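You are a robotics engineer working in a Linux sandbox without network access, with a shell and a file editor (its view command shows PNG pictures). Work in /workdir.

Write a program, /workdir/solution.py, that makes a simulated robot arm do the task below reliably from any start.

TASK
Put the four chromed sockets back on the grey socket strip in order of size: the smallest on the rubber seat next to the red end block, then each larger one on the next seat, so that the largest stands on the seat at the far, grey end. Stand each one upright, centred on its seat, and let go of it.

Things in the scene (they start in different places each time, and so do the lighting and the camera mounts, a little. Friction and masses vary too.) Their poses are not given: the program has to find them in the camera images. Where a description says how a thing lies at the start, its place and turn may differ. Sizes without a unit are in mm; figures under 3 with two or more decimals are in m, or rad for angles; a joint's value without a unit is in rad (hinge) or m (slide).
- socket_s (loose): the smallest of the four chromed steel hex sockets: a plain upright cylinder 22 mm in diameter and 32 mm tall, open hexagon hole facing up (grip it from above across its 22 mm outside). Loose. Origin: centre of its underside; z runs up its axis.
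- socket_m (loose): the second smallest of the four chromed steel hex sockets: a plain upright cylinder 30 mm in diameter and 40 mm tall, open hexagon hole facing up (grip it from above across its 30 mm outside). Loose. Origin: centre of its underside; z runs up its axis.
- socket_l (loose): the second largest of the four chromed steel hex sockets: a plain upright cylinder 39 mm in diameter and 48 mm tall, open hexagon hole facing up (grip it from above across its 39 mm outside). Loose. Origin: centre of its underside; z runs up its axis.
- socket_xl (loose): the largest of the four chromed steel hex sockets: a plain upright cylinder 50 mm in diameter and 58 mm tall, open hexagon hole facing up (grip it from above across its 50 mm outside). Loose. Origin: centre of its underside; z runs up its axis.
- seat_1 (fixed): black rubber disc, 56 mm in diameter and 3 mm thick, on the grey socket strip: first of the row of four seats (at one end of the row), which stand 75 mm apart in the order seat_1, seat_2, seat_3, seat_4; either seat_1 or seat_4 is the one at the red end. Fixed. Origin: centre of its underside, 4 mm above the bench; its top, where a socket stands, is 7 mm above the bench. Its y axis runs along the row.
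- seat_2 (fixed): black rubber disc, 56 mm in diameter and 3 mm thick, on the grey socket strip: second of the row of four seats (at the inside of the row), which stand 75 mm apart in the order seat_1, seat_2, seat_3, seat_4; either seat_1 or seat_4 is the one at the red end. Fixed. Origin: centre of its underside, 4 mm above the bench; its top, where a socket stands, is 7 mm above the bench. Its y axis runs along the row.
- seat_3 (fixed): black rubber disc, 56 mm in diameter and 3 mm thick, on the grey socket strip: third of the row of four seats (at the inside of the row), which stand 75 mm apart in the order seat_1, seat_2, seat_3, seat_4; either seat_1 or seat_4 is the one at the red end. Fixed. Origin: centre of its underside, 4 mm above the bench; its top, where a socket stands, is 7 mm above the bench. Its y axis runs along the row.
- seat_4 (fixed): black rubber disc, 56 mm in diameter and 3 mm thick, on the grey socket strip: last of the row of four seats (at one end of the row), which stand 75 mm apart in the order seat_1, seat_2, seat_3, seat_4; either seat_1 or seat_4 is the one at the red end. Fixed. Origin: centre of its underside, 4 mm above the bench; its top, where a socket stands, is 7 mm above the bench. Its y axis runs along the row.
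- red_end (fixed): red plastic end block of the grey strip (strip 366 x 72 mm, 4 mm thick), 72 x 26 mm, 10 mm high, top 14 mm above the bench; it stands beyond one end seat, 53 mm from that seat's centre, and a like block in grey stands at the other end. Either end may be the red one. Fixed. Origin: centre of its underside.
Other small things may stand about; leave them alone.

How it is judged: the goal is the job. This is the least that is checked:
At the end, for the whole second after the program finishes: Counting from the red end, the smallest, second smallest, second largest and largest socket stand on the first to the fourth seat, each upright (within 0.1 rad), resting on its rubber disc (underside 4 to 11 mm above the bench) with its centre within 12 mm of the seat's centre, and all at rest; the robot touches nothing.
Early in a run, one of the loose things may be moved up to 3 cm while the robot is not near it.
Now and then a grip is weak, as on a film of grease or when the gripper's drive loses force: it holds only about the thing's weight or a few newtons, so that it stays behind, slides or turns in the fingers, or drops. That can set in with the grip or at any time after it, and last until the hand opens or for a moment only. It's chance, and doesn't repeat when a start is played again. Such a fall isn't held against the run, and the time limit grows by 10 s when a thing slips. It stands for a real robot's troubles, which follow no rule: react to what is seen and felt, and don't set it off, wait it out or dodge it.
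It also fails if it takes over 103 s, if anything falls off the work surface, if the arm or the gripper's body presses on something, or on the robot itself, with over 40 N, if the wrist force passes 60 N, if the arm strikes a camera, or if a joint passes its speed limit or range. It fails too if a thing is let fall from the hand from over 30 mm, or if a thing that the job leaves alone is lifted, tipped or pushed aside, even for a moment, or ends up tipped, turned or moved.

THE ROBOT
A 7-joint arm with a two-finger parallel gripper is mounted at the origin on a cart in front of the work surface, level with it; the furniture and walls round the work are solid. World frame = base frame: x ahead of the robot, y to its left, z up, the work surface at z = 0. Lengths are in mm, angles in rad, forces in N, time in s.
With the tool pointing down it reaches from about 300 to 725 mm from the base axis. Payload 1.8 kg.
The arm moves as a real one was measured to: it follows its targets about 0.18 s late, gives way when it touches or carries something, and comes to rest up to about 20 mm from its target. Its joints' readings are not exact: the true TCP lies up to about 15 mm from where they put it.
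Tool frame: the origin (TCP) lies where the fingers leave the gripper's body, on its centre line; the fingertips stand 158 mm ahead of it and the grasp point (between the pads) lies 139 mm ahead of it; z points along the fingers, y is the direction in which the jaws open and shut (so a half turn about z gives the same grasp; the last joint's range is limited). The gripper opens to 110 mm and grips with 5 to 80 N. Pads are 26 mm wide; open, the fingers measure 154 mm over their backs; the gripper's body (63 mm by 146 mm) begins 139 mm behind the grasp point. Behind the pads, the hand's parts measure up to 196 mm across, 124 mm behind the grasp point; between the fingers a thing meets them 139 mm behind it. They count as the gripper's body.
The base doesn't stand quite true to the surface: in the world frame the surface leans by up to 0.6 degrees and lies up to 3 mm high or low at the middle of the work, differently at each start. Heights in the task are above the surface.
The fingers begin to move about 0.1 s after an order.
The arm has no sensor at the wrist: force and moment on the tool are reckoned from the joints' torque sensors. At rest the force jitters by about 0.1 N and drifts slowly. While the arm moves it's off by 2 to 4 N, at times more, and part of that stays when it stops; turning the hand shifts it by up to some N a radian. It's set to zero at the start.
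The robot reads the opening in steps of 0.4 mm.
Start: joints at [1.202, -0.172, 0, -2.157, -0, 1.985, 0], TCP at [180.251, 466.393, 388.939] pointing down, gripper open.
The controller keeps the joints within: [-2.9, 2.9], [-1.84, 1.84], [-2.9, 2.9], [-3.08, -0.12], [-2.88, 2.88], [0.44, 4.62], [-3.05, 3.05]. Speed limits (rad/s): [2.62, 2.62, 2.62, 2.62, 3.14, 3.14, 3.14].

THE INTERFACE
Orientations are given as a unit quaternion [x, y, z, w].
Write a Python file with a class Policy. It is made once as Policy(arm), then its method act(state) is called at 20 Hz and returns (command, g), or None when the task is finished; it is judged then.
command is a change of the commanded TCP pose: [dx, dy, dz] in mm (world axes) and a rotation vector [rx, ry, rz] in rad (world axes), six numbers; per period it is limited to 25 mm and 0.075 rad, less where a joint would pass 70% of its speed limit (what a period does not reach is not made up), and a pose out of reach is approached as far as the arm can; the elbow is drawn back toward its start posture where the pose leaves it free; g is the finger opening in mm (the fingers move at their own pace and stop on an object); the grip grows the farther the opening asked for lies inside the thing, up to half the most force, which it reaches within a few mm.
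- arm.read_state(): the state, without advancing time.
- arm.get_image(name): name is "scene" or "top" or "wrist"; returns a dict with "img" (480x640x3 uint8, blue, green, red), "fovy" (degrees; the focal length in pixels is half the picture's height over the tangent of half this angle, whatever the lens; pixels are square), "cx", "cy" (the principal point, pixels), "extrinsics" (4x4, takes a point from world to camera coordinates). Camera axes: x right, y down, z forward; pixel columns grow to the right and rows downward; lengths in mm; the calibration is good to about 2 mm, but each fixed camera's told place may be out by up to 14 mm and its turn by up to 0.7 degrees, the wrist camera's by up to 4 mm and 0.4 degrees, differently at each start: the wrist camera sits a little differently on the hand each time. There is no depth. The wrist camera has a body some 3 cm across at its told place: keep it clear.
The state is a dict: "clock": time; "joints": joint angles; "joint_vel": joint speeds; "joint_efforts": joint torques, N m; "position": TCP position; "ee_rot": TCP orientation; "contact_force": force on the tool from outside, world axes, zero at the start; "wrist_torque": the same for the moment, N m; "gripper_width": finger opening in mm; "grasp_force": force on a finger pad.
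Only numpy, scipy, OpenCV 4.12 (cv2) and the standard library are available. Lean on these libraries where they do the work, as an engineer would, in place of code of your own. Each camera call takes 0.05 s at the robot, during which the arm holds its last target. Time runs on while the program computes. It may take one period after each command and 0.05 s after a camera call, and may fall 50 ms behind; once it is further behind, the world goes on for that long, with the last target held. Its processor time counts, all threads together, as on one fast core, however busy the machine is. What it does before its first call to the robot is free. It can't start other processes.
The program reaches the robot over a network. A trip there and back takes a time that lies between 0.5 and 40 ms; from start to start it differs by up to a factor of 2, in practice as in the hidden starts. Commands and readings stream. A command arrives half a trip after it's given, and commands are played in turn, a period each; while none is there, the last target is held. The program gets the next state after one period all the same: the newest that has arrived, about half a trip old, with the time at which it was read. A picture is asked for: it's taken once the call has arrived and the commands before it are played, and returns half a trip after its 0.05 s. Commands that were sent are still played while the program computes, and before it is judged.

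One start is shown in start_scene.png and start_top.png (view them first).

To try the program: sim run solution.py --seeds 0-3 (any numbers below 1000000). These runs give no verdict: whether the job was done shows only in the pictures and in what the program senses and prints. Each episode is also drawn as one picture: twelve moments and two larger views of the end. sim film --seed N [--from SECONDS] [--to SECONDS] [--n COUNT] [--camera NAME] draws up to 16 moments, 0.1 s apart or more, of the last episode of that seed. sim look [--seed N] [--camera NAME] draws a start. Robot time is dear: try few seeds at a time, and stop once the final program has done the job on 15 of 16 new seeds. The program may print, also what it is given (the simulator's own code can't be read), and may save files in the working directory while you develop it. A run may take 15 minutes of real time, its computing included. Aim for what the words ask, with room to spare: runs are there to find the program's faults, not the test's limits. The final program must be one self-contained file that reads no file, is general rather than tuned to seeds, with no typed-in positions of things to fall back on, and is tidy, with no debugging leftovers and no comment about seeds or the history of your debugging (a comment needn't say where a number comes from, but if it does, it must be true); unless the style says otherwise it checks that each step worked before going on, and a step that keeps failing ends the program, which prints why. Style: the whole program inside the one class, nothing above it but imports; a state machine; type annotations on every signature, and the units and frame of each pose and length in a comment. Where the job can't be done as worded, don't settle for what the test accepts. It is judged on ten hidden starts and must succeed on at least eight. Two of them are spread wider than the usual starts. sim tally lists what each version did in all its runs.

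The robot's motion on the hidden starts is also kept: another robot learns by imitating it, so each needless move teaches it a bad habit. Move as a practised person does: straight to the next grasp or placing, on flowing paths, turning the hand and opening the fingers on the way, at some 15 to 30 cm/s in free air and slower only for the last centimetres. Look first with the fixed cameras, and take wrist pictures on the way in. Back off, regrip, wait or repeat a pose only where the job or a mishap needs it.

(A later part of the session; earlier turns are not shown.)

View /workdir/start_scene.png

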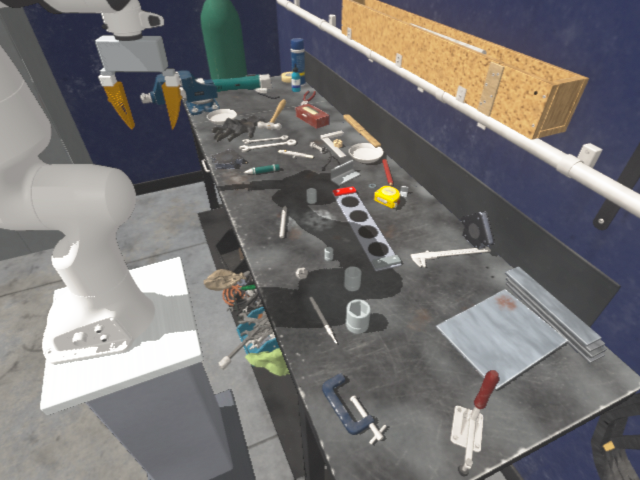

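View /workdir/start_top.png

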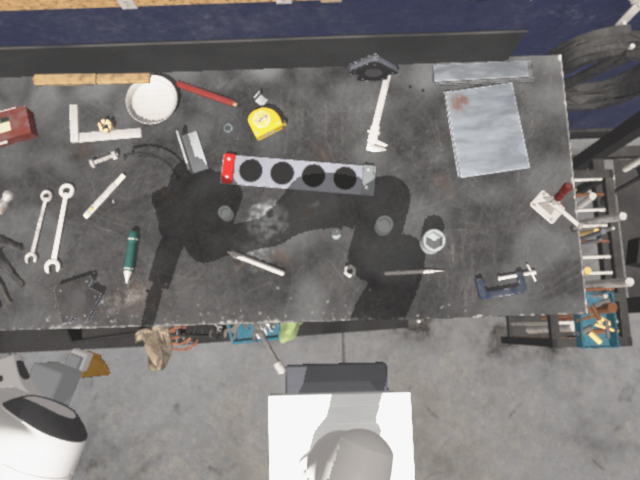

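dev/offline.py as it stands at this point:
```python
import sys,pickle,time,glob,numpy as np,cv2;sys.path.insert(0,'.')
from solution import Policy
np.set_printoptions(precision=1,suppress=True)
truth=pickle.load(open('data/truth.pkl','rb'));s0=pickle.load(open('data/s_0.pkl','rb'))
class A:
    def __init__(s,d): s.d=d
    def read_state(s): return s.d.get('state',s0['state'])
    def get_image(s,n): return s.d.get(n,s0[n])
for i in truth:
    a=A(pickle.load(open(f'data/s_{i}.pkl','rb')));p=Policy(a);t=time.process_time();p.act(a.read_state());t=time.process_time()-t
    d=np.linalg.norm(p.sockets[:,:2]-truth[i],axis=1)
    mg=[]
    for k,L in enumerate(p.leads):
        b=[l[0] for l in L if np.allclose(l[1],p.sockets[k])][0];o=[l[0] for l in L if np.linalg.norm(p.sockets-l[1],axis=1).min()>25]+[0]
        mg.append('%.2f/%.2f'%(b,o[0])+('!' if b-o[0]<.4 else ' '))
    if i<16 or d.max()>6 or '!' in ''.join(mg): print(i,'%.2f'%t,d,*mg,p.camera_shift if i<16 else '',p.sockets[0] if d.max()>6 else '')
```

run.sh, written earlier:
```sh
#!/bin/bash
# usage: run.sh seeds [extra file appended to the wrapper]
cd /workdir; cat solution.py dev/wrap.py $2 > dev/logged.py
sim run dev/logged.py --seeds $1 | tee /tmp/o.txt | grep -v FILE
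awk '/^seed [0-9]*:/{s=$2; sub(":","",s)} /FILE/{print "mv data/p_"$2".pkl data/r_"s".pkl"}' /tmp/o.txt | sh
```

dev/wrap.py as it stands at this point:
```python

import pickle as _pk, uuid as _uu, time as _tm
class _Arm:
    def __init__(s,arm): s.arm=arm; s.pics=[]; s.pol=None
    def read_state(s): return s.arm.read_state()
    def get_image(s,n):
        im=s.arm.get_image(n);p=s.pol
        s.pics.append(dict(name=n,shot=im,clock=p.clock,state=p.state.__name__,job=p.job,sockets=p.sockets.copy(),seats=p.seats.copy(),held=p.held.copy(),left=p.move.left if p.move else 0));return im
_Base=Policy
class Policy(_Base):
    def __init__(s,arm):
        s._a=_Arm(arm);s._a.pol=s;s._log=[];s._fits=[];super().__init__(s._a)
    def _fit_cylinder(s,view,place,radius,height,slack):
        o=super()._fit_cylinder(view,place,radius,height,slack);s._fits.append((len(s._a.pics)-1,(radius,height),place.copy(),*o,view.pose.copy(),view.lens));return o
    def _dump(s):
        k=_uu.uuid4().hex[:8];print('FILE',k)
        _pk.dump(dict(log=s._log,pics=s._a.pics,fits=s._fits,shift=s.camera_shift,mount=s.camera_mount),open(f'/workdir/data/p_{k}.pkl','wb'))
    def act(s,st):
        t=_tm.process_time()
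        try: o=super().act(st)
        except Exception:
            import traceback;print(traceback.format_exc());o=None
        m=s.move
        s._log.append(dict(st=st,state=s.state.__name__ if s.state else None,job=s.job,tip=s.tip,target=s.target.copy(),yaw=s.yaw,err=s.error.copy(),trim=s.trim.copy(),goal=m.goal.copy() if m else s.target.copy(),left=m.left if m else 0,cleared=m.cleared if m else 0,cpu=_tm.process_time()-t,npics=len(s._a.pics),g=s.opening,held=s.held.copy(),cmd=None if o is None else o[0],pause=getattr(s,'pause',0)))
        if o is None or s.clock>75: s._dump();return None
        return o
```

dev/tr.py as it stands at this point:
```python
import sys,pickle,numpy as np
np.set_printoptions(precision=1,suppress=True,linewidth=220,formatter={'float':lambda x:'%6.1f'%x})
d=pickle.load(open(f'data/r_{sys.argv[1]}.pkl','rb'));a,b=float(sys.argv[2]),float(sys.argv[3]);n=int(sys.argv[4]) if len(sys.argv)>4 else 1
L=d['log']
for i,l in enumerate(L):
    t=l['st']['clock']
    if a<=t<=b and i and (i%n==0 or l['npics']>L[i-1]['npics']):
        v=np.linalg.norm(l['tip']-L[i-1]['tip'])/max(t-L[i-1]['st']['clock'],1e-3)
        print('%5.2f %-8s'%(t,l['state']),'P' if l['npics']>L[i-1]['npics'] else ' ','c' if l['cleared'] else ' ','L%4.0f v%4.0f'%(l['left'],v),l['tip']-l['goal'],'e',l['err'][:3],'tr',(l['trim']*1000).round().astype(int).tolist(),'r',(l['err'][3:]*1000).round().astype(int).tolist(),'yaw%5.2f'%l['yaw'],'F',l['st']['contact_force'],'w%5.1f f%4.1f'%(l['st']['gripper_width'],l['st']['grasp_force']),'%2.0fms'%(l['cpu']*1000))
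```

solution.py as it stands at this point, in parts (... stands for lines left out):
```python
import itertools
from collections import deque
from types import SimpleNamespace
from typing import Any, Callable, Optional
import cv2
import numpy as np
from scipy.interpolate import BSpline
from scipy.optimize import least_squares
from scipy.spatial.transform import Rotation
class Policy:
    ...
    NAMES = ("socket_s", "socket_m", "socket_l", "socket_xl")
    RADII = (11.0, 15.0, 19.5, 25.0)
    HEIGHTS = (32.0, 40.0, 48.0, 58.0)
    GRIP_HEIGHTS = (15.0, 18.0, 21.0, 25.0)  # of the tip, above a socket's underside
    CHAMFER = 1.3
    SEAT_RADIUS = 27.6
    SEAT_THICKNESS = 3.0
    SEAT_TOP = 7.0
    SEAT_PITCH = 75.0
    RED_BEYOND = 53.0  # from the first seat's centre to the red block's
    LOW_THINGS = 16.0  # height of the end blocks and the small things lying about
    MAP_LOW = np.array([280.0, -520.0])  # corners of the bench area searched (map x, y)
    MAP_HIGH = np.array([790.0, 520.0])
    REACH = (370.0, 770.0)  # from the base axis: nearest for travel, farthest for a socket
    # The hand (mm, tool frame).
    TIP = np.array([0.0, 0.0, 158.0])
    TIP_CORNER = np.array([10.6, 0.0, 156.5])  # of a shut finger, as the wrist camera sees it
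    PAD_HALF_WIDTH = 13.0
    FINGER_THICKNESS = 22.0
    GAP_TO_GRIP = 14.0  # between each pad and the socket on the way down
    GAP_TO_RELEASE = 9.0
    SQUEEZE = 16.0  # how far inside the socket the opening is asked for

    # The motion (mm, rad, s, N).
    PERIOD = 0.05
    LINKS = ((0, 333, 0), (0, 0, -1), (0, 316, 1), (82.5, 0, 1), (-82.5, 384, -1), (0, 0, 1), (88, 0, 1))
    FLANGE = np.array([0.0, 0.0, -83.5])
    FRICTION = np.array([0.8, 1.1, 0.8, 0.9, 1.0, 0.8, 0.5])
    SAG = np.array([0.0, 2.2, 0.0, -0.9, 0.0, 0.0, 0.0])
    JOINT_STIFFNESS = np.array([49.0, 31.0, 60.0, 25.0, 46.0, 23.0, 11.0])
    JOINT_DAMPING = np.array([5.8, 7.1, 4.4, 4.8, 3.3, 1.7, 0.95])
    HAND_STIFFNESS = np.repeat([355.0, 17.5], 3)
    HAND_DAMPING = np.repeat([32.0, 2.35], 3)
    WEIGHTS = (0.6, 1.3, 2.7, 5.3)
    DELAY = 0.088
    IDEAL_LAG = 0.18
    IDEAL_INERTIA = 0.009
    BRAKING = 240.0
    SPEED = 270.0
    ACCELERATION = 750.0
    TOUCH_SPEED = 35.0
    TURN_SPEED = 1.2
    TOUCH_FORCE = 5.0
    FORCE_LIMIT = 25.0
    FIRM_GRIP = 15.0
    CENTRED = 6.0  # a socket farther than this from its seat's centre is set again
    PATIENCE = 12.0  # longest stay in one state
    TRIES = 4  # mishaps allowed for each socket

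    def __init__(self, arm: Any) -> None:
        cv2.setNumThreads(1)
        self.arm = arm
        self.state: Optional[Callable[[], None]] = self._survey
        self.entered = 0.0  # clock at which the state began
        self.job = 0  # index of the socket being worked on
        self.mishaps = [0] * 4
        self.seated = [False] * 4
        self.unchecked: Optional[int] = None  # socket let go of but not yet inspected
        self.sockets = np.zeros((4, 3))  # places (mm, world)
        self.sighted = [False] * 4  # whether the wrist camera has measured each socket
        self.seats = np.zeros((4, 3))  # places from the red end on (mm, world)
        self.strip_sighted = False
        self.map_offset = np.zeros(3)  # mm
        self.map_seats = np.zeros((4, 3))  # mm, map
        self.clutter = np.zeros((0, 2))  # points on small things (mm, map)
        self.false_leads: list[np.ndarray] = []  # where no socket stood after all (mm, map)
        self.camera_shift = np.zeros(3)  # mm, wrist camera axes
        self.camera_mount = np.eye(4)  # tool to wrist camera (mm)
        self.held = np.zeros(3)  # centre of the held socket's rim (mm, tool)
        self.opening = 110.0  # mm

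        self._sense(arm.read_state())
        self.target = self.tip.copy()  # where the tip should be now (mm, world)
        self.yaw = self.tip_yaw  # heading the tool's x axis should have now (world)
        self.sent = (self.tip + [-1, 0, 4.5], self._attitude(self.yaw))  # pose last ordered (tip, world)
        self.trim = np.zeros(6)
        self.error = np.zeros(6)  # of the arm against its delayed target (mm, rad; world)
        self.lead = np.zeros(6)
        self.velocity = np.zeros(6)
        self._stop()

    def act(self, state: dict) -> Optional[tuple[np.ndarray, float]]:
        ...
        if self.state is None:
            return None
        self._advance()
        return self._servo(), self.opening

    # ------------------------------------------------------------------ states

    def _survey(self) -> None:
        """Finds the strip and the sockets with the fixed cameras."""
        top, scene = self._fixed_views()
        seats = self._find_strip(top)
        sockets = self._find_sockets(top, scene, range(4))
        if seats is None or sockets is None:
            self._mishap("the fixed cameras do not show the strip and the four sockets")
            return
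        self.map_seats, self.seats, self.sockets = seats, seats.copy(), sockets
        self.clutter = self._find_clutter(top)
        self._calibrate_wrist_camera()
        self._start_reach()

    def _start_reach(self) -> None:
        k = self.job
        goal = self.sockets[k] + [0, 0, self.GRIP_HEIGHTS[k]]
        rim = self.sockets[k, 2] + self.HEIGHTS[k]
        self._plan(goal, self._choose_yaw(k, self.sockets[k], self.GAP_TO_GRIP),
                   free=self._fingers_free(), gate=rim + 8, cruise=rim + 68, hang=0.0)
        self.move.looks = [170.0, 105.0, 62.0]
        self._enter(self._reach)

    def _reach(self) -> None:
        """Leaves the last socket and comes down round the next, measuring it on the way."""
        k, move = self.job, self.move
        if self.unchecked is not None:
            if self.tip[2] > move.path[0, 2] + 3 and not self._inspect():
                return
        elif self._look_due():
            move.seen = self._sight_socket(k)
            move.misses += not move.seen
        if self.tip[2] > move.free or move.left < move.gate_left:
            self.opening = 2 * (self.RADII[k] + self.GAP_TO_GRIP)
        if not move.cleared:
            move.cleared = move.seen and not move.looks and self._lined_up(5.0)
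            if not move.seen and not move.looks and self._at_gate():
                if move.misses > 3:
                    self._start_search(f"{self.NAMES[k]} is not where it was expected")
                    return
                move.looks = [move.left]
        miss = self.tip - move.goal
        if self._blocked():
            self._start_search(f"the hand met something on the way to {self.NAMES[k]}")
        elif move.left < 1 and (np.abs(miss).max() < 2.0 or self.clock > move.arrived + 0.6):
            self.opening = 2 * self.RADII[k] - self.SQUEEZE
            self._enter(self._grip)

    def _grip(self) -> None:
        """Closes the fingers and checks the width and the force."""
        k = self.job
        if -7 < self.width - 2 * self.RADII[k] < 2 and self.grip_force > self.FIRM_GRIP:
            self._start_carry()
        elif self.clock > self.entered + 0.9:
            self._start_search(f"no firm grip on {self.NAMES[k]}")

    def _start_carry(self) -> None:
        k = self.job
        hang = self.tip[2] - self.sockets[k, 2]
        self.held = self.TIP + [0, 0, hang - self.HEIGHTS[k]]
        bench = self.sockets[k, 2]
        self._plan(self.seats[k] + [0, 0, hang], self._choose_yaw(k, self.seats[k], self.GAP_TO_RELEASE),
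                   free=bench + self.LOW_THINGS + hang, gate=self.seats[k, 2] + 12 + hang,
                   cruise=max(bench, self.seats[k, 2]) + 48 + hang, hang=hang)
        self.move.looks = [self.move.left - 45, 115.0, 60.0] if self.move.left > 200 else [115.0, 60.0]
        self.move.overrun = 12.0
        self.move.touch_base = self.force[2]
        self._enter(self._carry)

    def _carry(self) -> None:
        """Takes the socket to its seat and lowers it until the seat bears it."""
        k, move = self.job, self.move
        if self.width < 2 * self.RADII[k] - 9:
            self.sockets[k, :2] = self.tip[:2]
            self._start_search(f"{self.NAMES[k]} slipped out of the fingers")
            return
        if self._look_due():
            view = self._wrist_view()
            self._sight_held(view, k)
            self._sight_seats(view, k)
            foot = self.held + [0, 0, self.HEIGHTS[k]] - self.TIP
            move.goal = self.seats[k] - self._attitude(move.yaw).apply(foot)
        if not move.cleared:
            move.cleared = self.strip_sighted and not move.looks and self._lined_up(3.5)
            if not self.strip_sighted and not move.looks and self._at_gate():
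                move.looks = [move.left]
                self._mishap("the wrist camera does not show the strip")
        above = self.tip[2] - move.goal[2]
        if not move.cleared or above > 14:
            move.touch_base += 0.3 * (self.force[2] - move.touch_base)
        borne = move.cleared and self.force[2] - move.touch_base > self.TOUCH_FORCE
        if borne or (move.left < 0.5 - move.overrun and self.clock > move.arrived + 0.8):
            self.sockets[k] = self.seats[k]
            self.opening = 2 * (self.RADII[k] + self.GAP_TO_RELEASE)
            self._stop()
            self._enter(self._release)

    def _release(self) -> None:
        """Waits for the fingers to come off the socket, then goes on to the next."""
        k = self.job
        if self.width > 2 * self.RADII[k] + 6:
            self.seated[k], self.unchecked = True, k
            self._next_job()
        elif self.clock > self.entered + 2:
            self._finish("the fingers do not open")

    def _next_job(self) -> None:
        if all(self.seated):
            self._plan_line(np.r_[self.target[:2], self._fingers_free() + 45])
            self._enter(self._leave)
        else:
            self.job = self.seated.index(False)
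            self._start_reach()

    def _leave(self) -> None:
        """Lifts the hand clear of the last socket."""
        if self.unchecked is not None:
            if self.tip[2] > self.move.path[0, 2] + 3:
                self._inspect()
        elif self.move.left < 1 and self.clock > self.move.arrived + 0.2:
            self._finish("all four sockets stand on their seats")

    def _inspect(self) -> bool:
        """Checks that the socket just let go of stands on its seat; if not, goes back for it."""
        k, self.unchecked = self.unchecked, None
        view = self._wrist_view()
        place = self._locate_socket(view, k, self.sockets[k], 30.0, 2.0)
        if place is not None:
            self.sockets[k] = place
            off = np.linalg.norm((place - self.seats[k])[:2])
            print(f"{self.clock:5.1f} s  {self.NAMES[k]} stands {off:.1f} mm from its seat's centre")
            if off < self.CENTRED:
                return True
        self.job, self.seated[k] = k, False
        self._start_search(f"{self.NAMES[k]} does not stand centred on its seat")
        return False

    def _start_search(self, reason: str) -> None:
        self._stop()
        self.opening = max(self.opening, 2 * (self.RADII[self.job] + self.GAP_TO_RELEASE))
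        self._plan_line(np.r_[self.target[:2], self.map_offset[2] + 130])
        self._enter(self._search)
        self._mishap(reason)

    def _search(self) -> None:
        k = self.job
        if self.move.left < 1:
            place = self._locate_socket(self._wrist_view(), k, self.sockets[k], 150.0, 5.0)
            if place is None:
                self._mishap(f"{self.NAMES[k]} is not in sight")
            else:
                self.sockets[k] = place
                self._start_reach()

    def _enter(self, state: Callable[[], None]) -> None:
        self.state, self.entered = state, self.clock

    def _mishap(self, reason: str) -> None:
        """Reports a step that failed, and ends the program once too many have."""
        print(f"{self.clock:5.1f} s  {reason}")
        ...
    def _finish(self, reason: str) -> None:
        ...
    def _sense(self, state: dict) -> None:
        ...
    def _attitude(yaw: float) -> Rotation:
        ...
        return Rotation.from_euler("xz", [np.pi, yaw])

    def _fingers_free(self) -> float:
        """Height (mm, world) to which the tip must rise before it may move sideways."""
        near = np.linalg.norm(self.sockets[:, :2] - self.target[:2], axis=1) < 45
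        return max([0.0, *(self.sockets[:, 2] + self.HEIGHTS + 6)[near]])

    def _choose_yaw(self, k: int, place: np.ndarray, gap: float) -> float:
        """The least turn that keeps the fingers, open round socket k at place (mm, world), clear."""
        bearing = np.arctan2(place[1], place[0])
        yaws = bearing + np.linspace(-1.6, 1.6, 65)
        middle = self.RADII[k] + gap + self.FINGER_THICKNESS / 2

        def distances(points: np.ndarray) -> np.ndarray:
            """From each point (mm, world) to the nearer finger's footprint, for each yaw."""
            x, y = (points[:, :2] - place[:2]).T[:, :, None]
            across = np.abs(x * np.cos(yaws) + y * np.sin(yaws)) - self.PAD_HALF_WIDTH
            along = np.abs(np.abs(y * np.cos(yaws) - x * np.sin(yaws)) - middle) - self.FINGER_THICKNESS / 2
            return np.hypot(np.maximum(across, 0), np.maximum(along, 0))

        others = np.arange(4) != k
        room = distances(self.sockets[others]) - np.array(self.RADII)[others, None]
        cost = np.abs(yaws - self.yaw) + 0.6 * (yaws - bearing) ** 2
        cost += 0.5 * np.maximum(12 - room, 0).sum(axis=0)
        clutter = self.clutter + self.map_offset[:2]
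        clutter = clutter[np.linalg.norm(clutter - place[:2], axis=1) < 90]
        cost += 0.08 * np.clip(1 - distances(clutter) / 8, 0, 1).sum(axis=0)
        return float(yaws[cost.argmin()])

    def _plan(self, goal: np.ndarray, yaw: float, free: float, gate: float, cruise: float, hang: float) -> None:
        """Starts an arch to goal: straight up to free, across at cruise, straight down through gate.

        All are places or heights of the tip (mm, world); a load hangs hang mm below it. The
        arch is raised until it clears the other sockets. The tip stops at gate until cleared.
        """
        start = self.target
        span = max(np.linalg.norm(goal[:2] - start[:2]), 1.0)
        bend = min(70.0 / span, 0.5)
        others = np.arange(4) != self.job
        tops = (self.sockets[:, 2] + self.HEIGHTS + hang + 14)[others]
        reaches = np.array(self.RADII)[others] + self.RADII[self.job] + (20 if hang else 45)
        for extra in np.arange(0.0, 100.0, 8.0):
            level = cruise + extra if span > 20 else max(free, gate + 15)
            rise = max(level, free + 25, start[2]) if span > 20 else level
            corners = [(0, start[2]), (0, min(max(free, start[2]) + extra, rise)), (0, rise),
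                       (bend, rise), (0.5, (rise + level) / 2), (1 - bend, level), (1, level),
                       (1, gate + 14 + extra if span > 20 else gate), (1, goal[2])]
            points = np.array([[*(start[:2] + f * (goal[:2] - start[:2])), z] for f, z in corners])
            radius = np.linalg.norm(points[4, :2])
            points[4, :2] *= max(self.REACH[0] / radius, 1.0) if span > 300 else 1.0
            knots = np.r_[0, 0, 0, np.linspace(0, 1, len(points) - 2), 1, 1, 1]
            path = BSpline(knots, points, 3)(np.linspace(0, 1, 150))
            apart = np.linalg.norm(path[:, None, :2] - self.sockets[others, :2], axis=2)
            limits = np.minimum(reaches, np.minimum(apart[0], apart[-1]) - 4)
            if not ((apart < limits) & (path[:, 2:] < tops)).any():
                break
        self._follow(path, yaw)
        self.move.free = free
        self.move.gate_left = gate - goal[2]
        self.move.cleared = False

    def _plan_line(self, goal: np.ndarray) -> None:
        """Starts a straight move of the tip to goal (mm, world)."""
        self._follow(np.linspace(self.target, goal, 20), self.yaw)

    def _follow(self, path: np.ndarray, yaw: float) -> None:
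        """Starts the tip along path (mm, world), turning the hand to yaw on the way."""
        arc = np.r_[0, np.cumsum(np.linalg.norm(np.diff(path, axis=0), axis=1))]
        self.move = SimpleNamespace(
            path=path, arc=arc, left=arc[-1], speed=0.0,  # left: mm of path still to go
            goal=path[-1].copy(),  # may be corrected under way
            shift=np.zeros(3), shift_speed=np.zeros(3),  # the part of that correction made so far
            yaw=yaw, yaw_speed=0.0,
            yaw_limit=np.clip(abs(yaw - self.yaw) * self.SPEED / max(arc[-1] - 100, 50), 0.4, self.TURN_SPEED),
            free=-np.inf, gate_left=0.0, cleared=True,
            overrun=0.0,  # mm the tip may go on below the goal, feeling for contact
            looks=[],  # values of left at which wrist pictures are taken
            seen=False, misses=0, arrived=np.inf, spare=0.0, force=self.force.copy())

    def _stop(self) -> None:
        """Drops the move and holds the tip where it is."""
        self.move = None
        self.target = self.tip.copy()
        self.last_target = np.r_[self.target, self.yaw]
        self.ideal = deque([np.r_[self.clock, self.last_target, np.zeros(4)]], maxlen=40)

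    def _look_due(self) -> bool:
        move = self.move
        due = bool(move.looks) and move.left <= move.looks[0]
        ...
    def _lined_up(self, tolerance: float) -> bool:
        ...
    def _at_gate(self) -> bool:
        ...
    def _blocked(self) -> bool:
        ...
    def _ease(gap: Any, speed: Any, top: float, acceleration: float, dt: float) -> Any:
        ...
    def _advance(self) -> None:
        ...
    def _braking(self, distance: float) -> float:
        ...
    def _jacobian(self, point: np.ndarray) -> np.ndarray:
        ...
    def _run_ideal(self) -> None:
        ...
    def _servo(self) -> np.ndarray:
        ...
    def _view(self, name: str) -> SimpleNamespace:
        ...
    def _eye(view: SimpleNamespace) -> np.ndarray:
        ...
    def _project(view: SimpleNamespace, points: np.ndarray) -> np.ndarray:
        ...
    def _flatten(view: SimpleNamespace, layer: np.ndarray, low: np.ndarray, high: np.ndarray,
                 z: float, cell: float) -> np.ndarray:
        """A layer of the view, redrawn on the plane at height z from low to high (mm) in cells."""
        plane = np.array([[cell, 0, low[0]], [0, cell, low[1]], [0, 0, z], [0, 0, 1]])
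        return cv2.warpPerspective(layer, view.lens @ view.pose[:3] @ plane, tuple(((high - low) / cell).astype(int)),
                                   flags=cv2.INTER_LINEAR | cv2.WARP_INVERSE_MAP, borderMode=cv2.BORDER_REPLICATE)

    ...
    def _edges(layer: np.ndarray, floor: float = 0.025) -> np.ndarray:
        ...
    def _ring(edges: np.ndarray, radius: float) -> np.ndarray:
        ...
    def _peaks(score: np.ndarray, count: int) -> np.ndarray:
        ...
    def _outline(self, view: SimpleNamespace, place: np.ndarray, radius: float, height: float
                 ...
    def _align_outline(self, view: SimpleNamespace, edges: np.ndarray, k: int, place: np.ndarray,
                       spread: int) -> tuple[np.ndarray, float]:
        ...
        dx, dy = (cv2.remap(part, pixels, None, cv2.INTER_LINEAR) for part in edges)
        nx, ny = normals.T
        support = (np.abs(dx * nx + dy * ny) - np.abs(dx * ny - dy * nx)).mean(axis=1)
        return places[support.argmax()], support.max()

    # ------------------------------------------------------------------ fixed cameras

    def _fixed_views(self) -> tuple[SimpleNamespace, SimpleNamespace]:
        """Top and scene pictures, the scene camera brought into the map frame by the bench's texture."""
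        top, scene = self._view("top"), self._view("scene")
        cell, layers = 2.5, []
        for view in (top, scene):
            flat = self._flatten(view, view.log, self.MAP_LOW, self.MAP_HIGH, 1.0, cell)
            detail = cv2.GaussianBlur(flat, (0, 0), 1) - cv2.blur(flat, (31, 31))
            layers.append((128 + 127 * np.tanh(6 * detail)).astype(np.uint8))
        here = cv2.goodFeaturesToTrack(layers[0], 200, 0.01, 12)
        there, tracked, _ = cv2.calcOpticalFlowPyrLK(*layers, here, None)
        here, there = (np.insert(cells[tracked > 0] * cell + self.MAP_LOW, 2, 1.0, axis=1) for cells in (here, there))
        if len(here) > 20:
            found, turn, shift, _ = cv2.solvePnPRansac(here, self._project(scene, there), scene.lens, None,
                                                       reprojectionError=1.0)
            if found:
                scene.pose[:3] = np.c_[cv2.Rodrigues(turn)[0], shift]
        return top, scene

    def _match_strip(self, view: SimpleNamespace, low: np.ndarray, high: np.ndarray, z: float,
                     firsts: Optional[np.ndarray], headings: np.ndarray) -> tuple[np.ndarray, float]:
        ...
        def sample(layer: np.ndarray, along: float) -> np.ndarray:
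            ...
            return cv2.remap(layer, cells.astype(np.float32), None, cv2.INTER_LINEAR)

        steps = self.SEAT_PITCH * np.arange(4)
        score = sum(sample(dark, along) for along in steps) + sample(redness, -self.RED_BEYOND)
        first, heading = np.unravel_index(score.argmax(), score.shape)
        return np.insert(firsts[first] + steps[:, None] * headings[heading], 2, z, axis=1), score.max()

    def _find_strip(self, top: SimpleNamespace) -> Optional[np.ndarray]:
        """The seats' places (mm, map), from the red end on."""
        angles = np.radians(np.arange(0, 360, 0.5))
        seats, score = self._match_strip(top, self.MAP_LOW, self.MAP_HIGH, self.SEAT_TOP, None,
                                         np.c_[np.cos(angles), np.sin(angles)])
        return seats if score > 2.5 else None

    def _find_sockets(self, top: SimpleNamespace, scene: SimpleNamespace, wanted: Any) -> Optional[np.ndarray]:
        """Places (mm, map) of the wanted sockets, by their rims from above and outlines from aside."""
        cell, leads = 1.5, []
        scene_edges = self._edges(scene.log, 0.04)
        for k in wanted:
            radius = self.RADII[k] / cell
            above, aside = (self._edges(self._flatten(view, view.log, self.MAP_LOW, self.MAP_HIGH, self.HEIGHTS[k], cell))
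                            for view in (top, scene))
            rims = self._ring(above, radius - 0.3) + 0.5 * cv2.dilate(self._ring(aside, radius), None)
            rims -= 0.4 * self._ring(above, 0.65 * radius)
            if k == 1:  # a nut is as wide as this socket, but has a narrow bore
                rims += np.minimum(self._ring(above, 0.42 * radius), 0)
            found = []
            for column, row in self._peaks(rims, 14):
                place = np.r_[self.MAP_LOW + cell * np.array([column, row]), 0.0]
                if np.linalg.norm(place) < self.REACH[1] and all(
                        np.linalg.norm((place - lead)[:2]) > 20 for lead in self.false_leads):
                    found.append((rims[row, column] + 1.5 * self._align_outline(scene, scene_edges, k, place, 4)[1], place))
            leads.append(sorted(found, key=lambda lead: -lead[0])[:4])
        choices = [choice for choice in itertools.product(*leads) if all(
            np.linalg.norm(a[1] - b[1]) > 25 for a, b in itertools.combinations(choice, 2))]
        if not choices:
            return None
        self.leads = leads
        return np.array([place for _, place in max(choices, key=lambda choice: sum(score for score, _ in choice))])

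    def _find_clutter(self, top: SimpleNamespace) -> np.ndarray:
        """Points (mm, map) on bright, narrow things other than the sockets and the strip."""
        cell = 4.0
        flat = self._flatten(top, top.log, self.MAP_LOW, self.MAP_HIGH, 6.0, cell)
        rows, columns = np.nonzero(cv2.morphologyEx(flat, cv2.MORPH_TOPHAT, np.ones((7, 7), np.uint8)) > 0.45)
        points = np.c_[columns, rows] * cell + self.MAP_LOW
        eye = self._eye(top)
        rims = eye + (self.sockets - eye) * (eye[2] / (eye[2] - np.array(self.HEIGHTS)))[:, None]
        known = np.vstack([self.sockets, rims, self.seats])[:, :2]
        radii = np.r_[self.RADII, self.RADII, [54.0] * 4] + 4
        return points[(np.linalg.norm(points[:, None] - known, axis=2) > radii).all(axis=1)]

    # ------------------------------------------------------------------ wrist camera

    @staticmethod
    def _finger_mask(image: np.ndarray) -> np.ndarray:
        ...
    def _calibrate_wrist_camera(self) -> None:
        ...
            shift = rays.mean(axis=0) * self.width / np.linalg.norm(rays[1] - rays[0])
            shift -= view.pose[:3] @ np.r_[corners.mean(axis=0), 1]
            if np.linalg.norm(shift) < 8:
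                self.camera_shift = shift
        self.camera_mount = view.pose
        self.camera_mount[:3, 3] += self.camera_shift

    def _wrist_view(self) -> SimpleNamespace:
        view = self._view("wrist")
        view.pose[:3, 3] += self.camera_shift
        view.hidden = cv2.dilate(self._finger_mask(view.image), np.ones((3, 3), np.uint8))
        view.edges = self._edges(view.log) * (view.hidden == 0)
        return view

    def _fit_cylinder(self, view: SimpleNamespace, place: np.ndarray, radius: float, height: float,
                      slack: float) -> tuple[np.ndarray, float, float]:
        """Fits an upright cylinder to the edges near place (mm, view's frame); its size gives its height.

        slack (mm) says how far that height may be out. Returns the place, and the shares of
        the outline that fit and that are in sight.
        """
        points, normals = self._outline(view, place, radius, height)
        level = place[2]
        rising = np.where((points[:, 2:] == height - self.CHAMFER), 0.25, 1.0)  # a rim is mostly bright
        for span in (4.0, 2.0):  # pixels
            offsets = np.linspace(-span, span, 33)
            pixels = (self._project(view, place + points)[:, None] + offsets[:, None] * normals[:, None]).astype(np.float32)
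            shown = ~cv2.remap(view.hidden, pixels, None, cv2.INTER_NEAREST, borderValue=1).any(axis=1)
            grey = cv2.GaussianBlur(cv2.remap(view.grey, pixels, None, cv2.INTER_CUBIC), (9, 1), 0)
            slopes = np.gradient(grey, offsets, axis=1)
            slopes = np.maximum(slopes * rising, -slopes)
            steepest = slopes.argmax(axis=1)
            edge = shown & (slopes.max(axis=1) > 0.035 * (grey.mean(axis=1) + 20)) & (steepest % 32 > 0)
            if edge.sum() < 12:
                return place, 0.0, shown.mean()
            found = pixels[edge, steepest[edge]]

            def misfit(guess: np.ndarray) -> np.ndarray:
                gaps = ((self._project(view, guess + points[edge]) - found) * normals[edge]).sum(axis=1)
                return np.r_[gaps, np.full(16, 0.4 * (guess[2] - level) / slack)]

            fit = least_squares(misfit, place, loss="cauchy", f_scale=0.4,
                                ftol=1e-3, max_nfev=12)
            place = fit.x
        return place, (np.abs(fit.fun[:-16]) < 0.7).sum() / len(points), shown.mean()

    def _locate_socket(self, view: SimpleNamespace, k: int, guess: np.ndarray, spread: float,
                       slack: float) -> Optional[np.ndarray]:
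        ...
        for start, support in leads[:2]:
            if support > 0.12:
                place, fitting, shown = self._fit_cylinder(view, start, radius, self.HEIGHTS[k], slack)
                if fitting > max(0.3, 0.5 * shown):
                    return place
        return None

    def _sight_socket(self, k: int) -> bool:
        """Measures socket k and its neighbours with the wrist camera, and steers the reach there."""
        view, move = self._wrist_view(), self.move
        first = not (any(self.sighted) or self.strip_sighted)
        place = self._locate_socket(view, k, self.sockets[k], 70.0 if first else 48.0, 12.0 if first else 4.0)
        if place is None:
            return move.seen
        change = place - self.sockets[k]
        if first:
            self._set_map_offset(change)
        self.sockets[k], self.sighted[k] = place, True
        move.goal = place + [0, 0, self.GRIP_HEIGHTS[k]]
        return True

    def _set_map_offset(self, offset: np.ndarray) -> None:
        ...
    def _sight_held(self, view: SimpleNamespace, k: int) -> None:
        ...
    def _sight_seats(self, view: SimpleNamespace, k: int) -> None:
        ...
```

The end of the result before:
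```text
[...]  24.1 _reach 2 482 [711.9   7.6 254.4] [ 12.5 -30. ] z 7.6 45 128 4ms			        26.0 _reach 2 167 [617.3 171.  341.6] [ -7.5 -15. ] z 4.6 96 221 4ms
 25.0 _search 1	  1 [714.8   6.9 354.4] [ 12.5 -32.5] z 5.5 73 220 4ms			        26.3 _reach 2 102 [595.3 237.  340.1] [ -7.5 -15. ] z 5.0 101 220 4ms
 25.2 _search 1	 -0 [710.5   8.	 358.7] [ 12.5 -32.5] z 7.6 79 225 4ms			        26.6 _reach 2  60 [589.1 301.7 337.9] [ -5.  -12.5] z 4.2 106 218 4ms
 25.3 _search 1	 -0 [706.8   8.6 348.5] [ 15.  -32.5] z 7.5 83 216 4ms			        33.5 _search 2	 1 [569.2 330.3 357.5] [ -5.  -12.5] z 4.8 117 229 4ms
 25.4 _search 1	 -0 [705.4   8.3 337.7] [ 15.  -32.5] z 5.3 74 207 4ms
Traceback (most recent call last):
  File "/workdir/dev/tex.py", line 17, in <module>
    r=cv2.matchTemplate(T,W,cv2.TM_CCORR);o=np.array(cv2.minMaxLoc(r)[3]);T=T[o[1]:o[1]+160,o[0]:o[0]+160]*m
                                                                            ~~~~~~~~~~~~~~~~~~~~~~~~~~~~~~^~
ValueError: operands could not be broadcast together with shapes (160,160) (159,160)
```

```bash
cd /workdir; python3 - <<'E'
s=open('solution.py').read()
def sub(a,b,new):
    global s
    i=s.index(a);j=s.index(b,i) if b else len(s);s=s[:i]+new+s[j:]
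def rep(a,b):
    global s
    assert a in s,a;s=s.replace(a,b)
rep('''        self.strip_sighted = False
        self.map_offset = np.zeros(3)  # mm
        self.map_seats = np.zeros((4, 3))  # mm, map
''','''        self.map: Optional[SimpleNamespace] = None  # the top camera's first picture
        self.map_offset = np.zeros(3)  # mm; its z is the height of the bench (world)
        self.located = False  # whether map_offset has been measured yet
''')
sub("    def _survey(self)","    def _enter(self",'''    def _survey(self) -> None:
        """Finds the strip and the sockets with the fixed cameras."""
        self.map = self._view("top")
        seats = self._find_strip(self.map)
        sockets = None if seats is None else self._find_sockets(self.map, range(4))
        if sockets is None:
            self._mishap("the fixed cameras do not show the strip and the four sockets")
            return
        self.seats, self.sockets = seats, sockets
        self.clutter = self._find_clutter(self.map)
        self._calibrate_wrist_camera()
        self._start_reach()

    def _start_reach(self) -> None:
        k = self.job
        rim = self.sockets[k, 2] + self.HEIGHTS[k]
        self._plan(self.sockets[k] + [0, 0, self.GRIP_HEIGHTS[k]], self._choose_yaw(self.sockets[k], self.GAP_TO_GRIP),
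                   free=self._fingers_free(), gate=rim + 8, cruise=rim + 66, hang=0.0)
        self.move.looks = [150.0, 58.0]
        self._enter(self._reach)

    def _reach(self) -> None:
        """Leaves the last socket and comes down round the next, measuring it on the way."""
        k, move = self.job, self.move
        if self.unchecked is not None:
            if self.tip[2] > move.path[0, 2] + 3 and not self._inspect():
                return
        elif self._look_due():
            move.seen = self._sight_socket() or move.seen
            if not move.seen and not move.looks:
                move.misses += self._at_gate()
                move.looks = [max(move.left - 14, move.gate_left + 0.5)]
        if self.tip[2] > move.free or move.left < move.gate_left + 20:
            self.opening = 2 * (self.RADII[k] + self.GAP_TO_GRIP)
        move.cleared = move.cleared or (move.seen and not move.looks and self._lined_up(5.0))
        miss = np.abs(self.tip + 0.15 * self.velocity[:3] - move.goal).max()
        if move.misses > 1:
            self._start_search(f"{self.NAMES[k]} is not where it was expected")
        elif self._blocked():
            self._start_search(f"the hand met something on the way to {self.NAMES[k]}")
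        elif move.left < 1 and (miss < 2.5 or self.clock > move.arrived + 0.7):
            self._start_grip()

    def _start_grip(self) -> None:
        self.opening = 2 * self.RADII[self.job] - self.SQUEEZE
        self._enter(self._grip)

    def _grip(self) -> None:
        """Closes the fingers and checks the width and the force."""
        name, inside = self.NAMES[self.job], 2 * self.RADII[self.job] - self.width
        if -2 < inside < 7 and self.grip_force > self.FIRM_GRIP:
            self._start_carry()
        elif self.clock > self.entered + 0.7:
            if -2 < inside < 7:
                self.opening = 2 * (self.RADII[self.job] + self.GAP_TO_RELEASE)
                self._enter(self._regrip)
                self._mishap(f"the grip on {name} is weak")
            else:
                self._start_search(f"the fingers did not close on {name}")

    def _regrip(self) -> None:
        """Opens the fingers, to close them afresh."""
        if self.width > self.opening - 2:
            self._start_grip()

    def _start_carry(self) -> None:
        k = self.job
        hang = self.tip[2] - self.sockets[k, 2]
        self.held = self.TIP + [0, 0, hang]
        self._plan(self.seats[k] + [0, 0, hang], self._choose_yaw(self.seats[k], self.GAP_TO_RELEASE),
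                   free=self.sockets[k, 2] + self.LOW_THINGS + hang, gate=self.seats[k, 2] + 10 + hang,
                   cruise=self.seats[k, 2] + 46 + hang, hang=hang)
        move = self.move
        move.looks = [move.left - 55, 60.0] if move.left > 160 else [60.0]
        move.overrun, move.width = 22.0, None
        self._enter(self._carry)

    def _carry(self) -> None:
        """Takes the socket to its seat and lowers it until the seat bears it."""
        k, move = self.job, self.move
        if self.width < self.opening + 3:
            self.sockets[k] = np.r_[self.tip[:2], self.map_offset[2]]
            self._start_search(f"{self.NAMES[k]} slipped out of the fingers")
            return
        shifted = move.width is not None and abs(self.width - move.width) > 1.5 and move.left > 5
        if self._look_due() or shifted:
            view = self._wrist_view(self.seats[k])
            self._sight_held(view)
            move.seen = self._sight_seat(view)
            move.goal = self.seats[k] - self._attitude(move.yaw).apply(self.held - self.TIP)
            move.width = self.width
        move.cleared = move.cleared or (not move.looks and self._lined_up(3.0))
        if self.tip[2] > move.goal[2] + 12:
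            move.force += 0.3 * (self.force - move.force)
        borne = move.cleared and self.force[2] - move.force[2] > self.TOUCH_FORCE
        if borne:
            self.sockets[k] = self.seats[k]
            self.opening = 2 * (self.RADII[k] + self.GAP_TO_RELEASE)
            self._stop(np.r_[self.target[:2], self.tip[2]])
            self._enter(self._release)

    def _release(self) -> None:
        """Waits for the fingers to come off the socket, then goes on to the next."""
        k = self.job
        if self.width > 2 * self.RADII[k] + 2:
            self.seated[k], self.unchecked = True, k
            if all(self.seated):
                self._follow(np.linspace(self.target, np.r_[self.target[:2], self._fingers_free() + 45], 20), self.yaw)
                self._enter(self._leave)
            else:
                self.job = self.seated.index(False)
                self._start_reach()

    def _leave(self) -> None:
        """Lifts the hand clear of the last socket."""
        if self.unchecked is not None:
            if self.tip[2] > self.move.path[0, 2] + 3:
                self._inspect()
        elif self.clock > self.move.arrived + 0.2:
            self._finish("all four sockets stand on their seats")

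    def _inspect(self) -> bool:
        """Checks that the socket just let go of stands on its seat; if not, goes back for it."""
        k, self.unchecked = self.unchecked, None
        view = self._wrist_view(self.seats[k])
        place = self._locate_socket(view, k, self.seats[k], 30.0, 2.0)
        if place is not None:
            self.sockets[k] = place
            off = np.linalg.norm((place - self.seats[k])[:2])
            print(f"{self.clock:5.1f} s  {self.NAMES[k]} stands {off:.1f} mm from its seat's centre")
            if off < self.CENTRED:
                return True
        self.job, self.seated[k] = k, False
        self._start_search(f"{self.NAMES[k]} does not stand centred on its seat")
        return False

    def _start_search(self, reason: str) -> None:
        self._stop(self.tip)
        self.opening = max(self.opening, 2 * (self.RADII[self.job] + self.GAP_TO_RELEASE))
        self._follow(np.linspace(self.target, np.r_[self.target[:2], self.map_offset[2] + 140], 20), self.yaw)
        self._enter(self._search)
        self._mishap(reason)

    def _search(self) -> None:
        k = self.job
        if self.clock > self.move.arrived + 0.2:
            place = self._locate_socket(self._wrist_view(self.sockets[k]), k, self.sockets[k], 150.0, 3.0)
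            if place is None:
                self._finish(f"{self.NAMES[k]} is not in sight")
            else:
                self.sockets[k] = place
                self._start_reach()

''')
rep("def _choose_yaw(self, k: int, place: np.ndarray, gap: float) -> float:\n        \"\"\"The least turn that keeps the fingers, open round socket k at place (mm, world), clear.\"\"\"\n        bearing","def _choose_yaw(self, place: np.ndarray, gap: float) -> float:\n        \"\"\"The least turn that keeps the fingers clear when open gap (mm) round the socket at place (mm, world).\"\"\"\n        k = self.job\n        bearing")
rep("(20 if hang else 45)","(20 if hang else 45)\n        reaches += 30 * ~np.array(self.sighted)[others]  # it may have been moved since the survey")
sub("    def _plan_line(","    def _follow(","")
rep('''    def _stop(self) -> None:
        """Drops the move and holds the tip where it is."""
        self.move = None
        self.target = self.tip.copy()
''','''    def _stop(self, place: np.ndarray) -> None:
        """Drops the move and holds the tip at place (mm, world)."""
        self.move = None
        self.target = place.copy()
''')
rep("        self._stop()\n","        self._stop(self.tip)\n")
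rep("SQUEEZE = 16.0","SQUEEZE = 18.0")
rep("TOUCH_FORCE = 5.0","TOUCH_FORCE = 4.5")
rep("  # centre of the held socket's rim (mm, tool)","  # place of the held socket (mm, tool)")
sub("    def _fixed_views(","    def _find_sockets(",'''    def _find_strip(self, top: SimpleNamespace) -> Optional[np.ndarray]:
        """The seats' places (mm, map) from the red end on. Their known pitch corrects the top camera's height."""
        cell, low, high = 2.0, self.MAP_LOW, self.MAP_HIGH
        dark = -self._ring(self._edges(self._flatten(top, top.log, low, high, self.SEAT_TOP, cell)), self.SEAT_RADIUS / cell)
        _, green, red = cv2.split(self._flatten(top, top.image, low, high, self.LOW_THINGS, cell).astype(np.float32))
        redness = cv2.blur(np.clip(4 * (red - green) / (red + 20) - 1, 0, 1), (7, 7))
        firsts = self._peaks(dark, 6)
        angles = np.radians(np.arange(0, 360, 0.5))
        headings = np.c_[np.cos(angles), np.sin(angles)]

        def sample(layer: np.ndarray, along: float) -> np.ndarray:
            """The layer at along (mm) from each dark disc, in each heading."""
            return cv2.remap(layer, (firsts[:, None] + along / cell * headings).astype(np.float32), None, cv2.INTER_LINEAR)

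        steps = self.SEAT_PITCH * np.arange(4)
        score = sum(sample(dark, along) for along in steps) + sample(redness, -self.RED_BEYOND)
        if score.max() < 2.5:
            return None
        first, heading = np.unravel_index(score.argmax(), score.shape)
        rough = np.insert(low + cell * firsts[first] + steps[:, None] * headings[heading], 2, self.SEAT_TOP, axis=1)
        fitted = np.array([self._fit_seat(top, seat, 0.1)[0] for seat in rough])
        heading, start = np.polyfit(steps, fitted[:, :2], 1)
        scale, eye = np.clip(np.linalg.norm(heading), 0.985, 1.015), self._eye(top)
        top.pose[:3, 3] -= top.pose[:3, 2] * (eye[2] - self.SEAT_TOP) * (1 / scale - 1)
        return np.insert(eye[:2] + (start + steps[:, None] * heading - eye[:2]) / scale, 2, self.SEAT_TOP, axis=1)

    def _scene_view(self, top: SimpleNamespace) -> SimpleNamespace:
        """A scene picture, its camera brought into the map frame by the bench's texture."""
        scene, cell, layers = self._view("scene"), 2.5, []
        for view in (top, scene):
            flat = self._flatten(view, view.log, self.MAP_LOW, self.MAP_HIGH, 1.0, cell)
            detail = cv2.GaussianBlur(flat, (0, 0), 1) - cv2.blur(flat, (31, 31))
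            layers.append((128 + 127 * np.tanh(6 * detail)).astype(np.uint8))
        here = cv2.goodFeaturesToTrack(layers[0], 200, 0.01, 12)
        there, tracked, _ = cv2.calcOpticalFlowPyrLK(*layers, here, None)
        here, there = (np.insert(cells[tracked > 0] * cell + self.MAP_LOW, 2, 1.0, axis=1) for cells in (here, there))
        if len(here) > 20:
            found, turn, shift, _ = cv2.solvePnPRansac(here, self._project(scene, there), scene.lens, None,
                                                       reprojectionError=1.0)
            if found:
                scene.pose[:3] = np.c_[cv2.Rodrigues(turn)[0], shift]
        return scene

''')
rep("def _find_sockets(self, top: SimpleNamespace, scene: SimpleNamespace, wanted: Any)","def _find_sockets(self, top: SimpleNamespace, wanted: Any)")
rep("        cell, leads = 1.5, []\n","        scene, cell, leads = self._scene_view(top), 1.5, []\n")
rep("tuple(((high - low) / cell).astype(int))","tuple(np.rint((high - low) / cell).astype(int))")
sub("    def _wrist_view(","    def _fit_cylinder(",'''    def _wrist_view(self, near: np.ndarray) -> SimpleNamespace:
        """A wrist picture. All that is known is first moved to agree with it at near (mm, world)."""
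        view = self._view("wrist")
        view.pose[:3, 3] += self.camera_shift
        view.hidden = cv2.dilate(self._finger_mask(view.image), None)
        view.edges = self._edges(view.log) * (view.hidden == 0)
        offset = self._match_map(view, (near - self.map_offset)[:2])
        if offset is not None:
            change = (offset - self.map_offset) * [1, 1, 0.7 if self.located else 1]
            self.map_offset, self.sockets, self.seats = self.map_offset + change, self.sockets + change, self.seats + change
            self.located = True
        return view

    def _match_map(self, view: SimpleNamespace, near: np.ndarray) -> Optional[np.ndarray]:
        """Measures map_offset at near (mm, map) by laying the bench's texture over the map's.

        The texture's scale gives the height of the bench.
        """
        def detail(flat: np.ndarray) -> np.ndarray:
            return np.tanh(12 * (cv2.GaussianBlur(flat, (0, 0), 0.8) - cv2.blur(flat, (13, 13))))

        cell, size, play, eye = 2.5, 160, 20 if not self.located else 6, self._eye(view)
        low, high, z = eye[:2] - cell * size / 2, eye[:2] + cell * size / 2, self.map_offset[2]
        clear = cv2.copyMakeBorder(255 - view.hidden[1:-1, 1:-1], 1, 1, 1, 1, cv2.BORDER_CONSTANT)
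        clear = cv2.erode(self._flatten(view, clear, low, high, z, cell), None, iterations=2) == 255
        seen = detail(self._flatten(view, cv2.GaussianBlur(view.log, (0, 0), 1.8), low, high, z, cell)) * clear
        corner = low - self.map_offset[:2] - cell * play
        known = detail(self._flatten(self.map, self.map.log, corner, corner + cell * (size + 2 * play), 0.0, cell))
        column, row = cv2.minMaxLoc(cv2.matchTemplate(known, seen, cv2.TM_CCORR))[3]
        known = known[row:row + size, column:column + size] * clear
        cells = np.argwhere(cv2.erode(clear.astype(np.uint8), None, iterations=3)[::7, ::7])[:, ::-1].astype(np.float32) * 7
        if len(cells) < 40:
            return None
        tracked = cv2.calcOpticalFlowPyrLK(*((128 + 127 * layer).astype(np.uint8) for layer in (known, seen)), cells, None,
                                           winSize=(13, 13), maxLevel=1)[0]
        warp, agree = cv2.estimateAffinePartial2D(corner + cell * (cells + [column, row]), low + cell * tracked,
                                                  ransacReprojThreshold=1.2)
        if warp is None or agree.sum() < max(25, 0.15 * len(cells)):
            return None
        apparent = np.r_[warp @ np.r_[near, 1], z]
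        return eye + (apparent - eye) / np.hypot(*warp[0, :2]) - np.r_[near, 0]

''')
sub("    def _sight_socket(",None,'''    def _fit_seat(self, view: SimpleNamespace, seat: np.ndarray, slack: float) -> tuple[np.ndarray, bool]:
        """The place of the seat near seat (mm, view's frame), and whether its edge was found."""
        thickness = np.array([0.0, 0.0, self.SEAT_THICKNESS])
        place, fitting, shown = self._fit_cylinder(view, seat - thickness, self.SEAT_RADIUS, self.SEAT_THICKNESS, slack)
        return place + thickness, fitting > max(0.3, 0.55 * shown)

    def _sight_socket(self) -> bool:
        """Measures the socket reached for, and its neighbours, and steers the reach there."""
        k, move = self.job, self.move
        view = self._wrist_view(self.sockets[k])
        found, moved = False, False
        for j in np.flatnonzero(np.linalg.norm(self.sockets - self.sockets[k], axis=1) < 125):
            if j == k or not self.seated[j]:
                place = self._locate_socket(view, j, self.sockets[j], 42.0 if self.located else 70.0, 1.5)
                if place is not None:
                    moved |= np.linalg.norm(place - self.sockets[j]) > 8
                    found |= j == k
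                    self.sockets[j], self.sighted[j] = place, True
        move.goal = self.sockets[k] + [0, 0, self.GRIP_HEIGHTS[k]]
        if moved:
            move.yaw, move.yaw_limit = self._choose_yaw(self.sockets[k], self.GAP_TO_GRIP), self.TURN_SPEED
        return found

    def _sight_held(self, view: SimpleNamespace) -> None:
        """Measures how the socket sits in the fingers, and marks it as hiding what lies behind it."""
        k = self.job
        upturned = np.array([1.0, -1.0, -1.0])  # the tool frame turned over, so that z is up
        local = SimpleNamespace(**{**vars(view), "pose": self.camera_mount * np.r_[upturned, 1]})
        place = self._locate_socket(local, k, upturned * self.held, 10.0, 4.0)
        if place is not None:
            self.held = upturned * place
        points, _ = self._outline(local, upturned * self.held, self.RADII[k] + 1, self.HEIGHTS[k])
        outline = self._project(local, upturned * self.held + points).astype(np.int32)
        cv2.fillConvexPoly(view.hidden, cv2.convexHull(outline), 255)

    def _sight_seat(self, view: SimpleNamespace) -> bool:
        """Refines the place of the seat being filled, where enough of it is in sight."""
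        k, cell = self.job, 1.0
        low, high = self.seats[k, :2] - 40, self.seats[k, :2] + 40
        edges = self._edges(self._flatten(view, view.log, low, high, self.seats[k, 2], cell))
        edges *= self._flatten(view, view.hidden, low, high, self.seats[k, 2], cell) == 0
        peak = self._peaks(-self._ring(edges, self.SEAT_RADIUS / cell)[32:-31, 32:-31], 1)[0]
        place, found = self._fit_seat(view, self.seats[k] + np.r_[cell * (peak - 8), 0], 1.5)
        if found:
            self.seats[k] = place
        return found
''')
open('solution.py','w').write(s)
s=open('dev/wrap.py').read()
s=s.replace("held=p.held.copy(),left","held=p.held.copy(),off=p.map_offset.copy(),left").replace(",pause=getattr(s,'pause',0)",",off=s.map_offset.copy(),f0=m.force.copy() if m else s.force")
open('dev/wrap.py','w').write(s)
s=open('dev/tr.py').read()
s=s.replace("'tr',(l['trim']*1000).round().astype(int).tolist(),","'tr',l['trim'][:3].round().astype(int).tolist(),")
open('dev/tr.py','w').write(s)
E
python3 dev/offline.py | cut -c1-90 | tail -9; time dev/run.sh 1-2
```

```text
12 0.30 [1.4 1.1 0.7 0.7] 1.91/0.97  1.60/0.71  1.88/0.77  1.42/0.68  [-0.4 -2.1 -2.3] 
13 0.30 [2.1 2.1 1.4 0.7] 1.69/0.79  1.82/0.00  2.19/0.00  1.89/0.67  [ 2.5 -1.3 -1. ] 
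14 0.29 [0.7 0.7 0.7 1.1] 1.94/0.86  1.83/0.00  1.65/0.00  1.82/0.79  [0.8 0.3 0.5] 
15 0.29 [1.1 1.1 0.7 1.1] 1.30/0.72  2.03/0.00  1.84/0.00  1.79/0.70  [-3.6 -0.8 -2.3] 
101 0.31 [6.5 2.2 2.1 7.3] 1.92/0.79  1.76/1.00  1.57/0.67  1.56/0.63   [ 524.5 -337.     
109 0.30 [2.1 2.1 4.  2.5] 0.99/0.69! 1.72/0.00  2.04/0.00  1.68/0.64   
138 0.29 [1.1 8.6 1.4 1.4] 1.74/0.93  1.65/0.74  1.95/0.63  1.44/0.54   [ 395.5 -277.     
145 0.29 [ 2.1  2.2  2.1 14. ] 1.99/0.85  1.44/0.00  1.79/0.66  1.72/0.68   [ 400.  -254.5
158 0.28 [0.7 1.1 0.7 1.1] 1.79/0.82  0.98/0.70! 2.06/0.84  1.71/0.64   
seed 1: ran (26.92 s, 0.27 s of it while the program computed)
  peaks (forces smoothed over 0.04 s; joint_speed as a share of its limit): {'wrist_N': 8.77, 'joint_speed': 0.35}
  printed:
      7.0 s  socket_s stands 2.1 mm from its seat's centre
     12.4 s  socket_m stands 1.1 mm from its seat's centre
     18.3 s  socket_l stands 0.6 mm from its seat's centre
     24.9 s  socket_xl stands 1.7 mm from its seat's centre
     25.6 s  all four sockets stand on their seats
seed 2: ran (29.57 s, 0.26 s of it while the program computed)
  peaks (forces smoothed over 0.04 s; joint_speed as a share of its limit): {'wrist_N': 7.69, 'joint_speed': 0.26}
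  printed:
      8.9 s  socket_s stands 0.1 mm from its seat's centre
     15.8 s  socket_m stands 0.2 mm from its seat's centre
     21.5 s  socket_l stands 3.6 mm from its seat's centre
     27.6 s  socket_xl stands 2.3 mm from its seat's centre
     28.2 s  all four sockets stand on their seats
seed 1 drawn, picture: /workdir/pics/film_23_1.png
seed 2 drawn, picture: /workdir/pics/film_23_2.png
2 run

real	0m34.129s
user	0m0.042s
sys	0m0.010s
```

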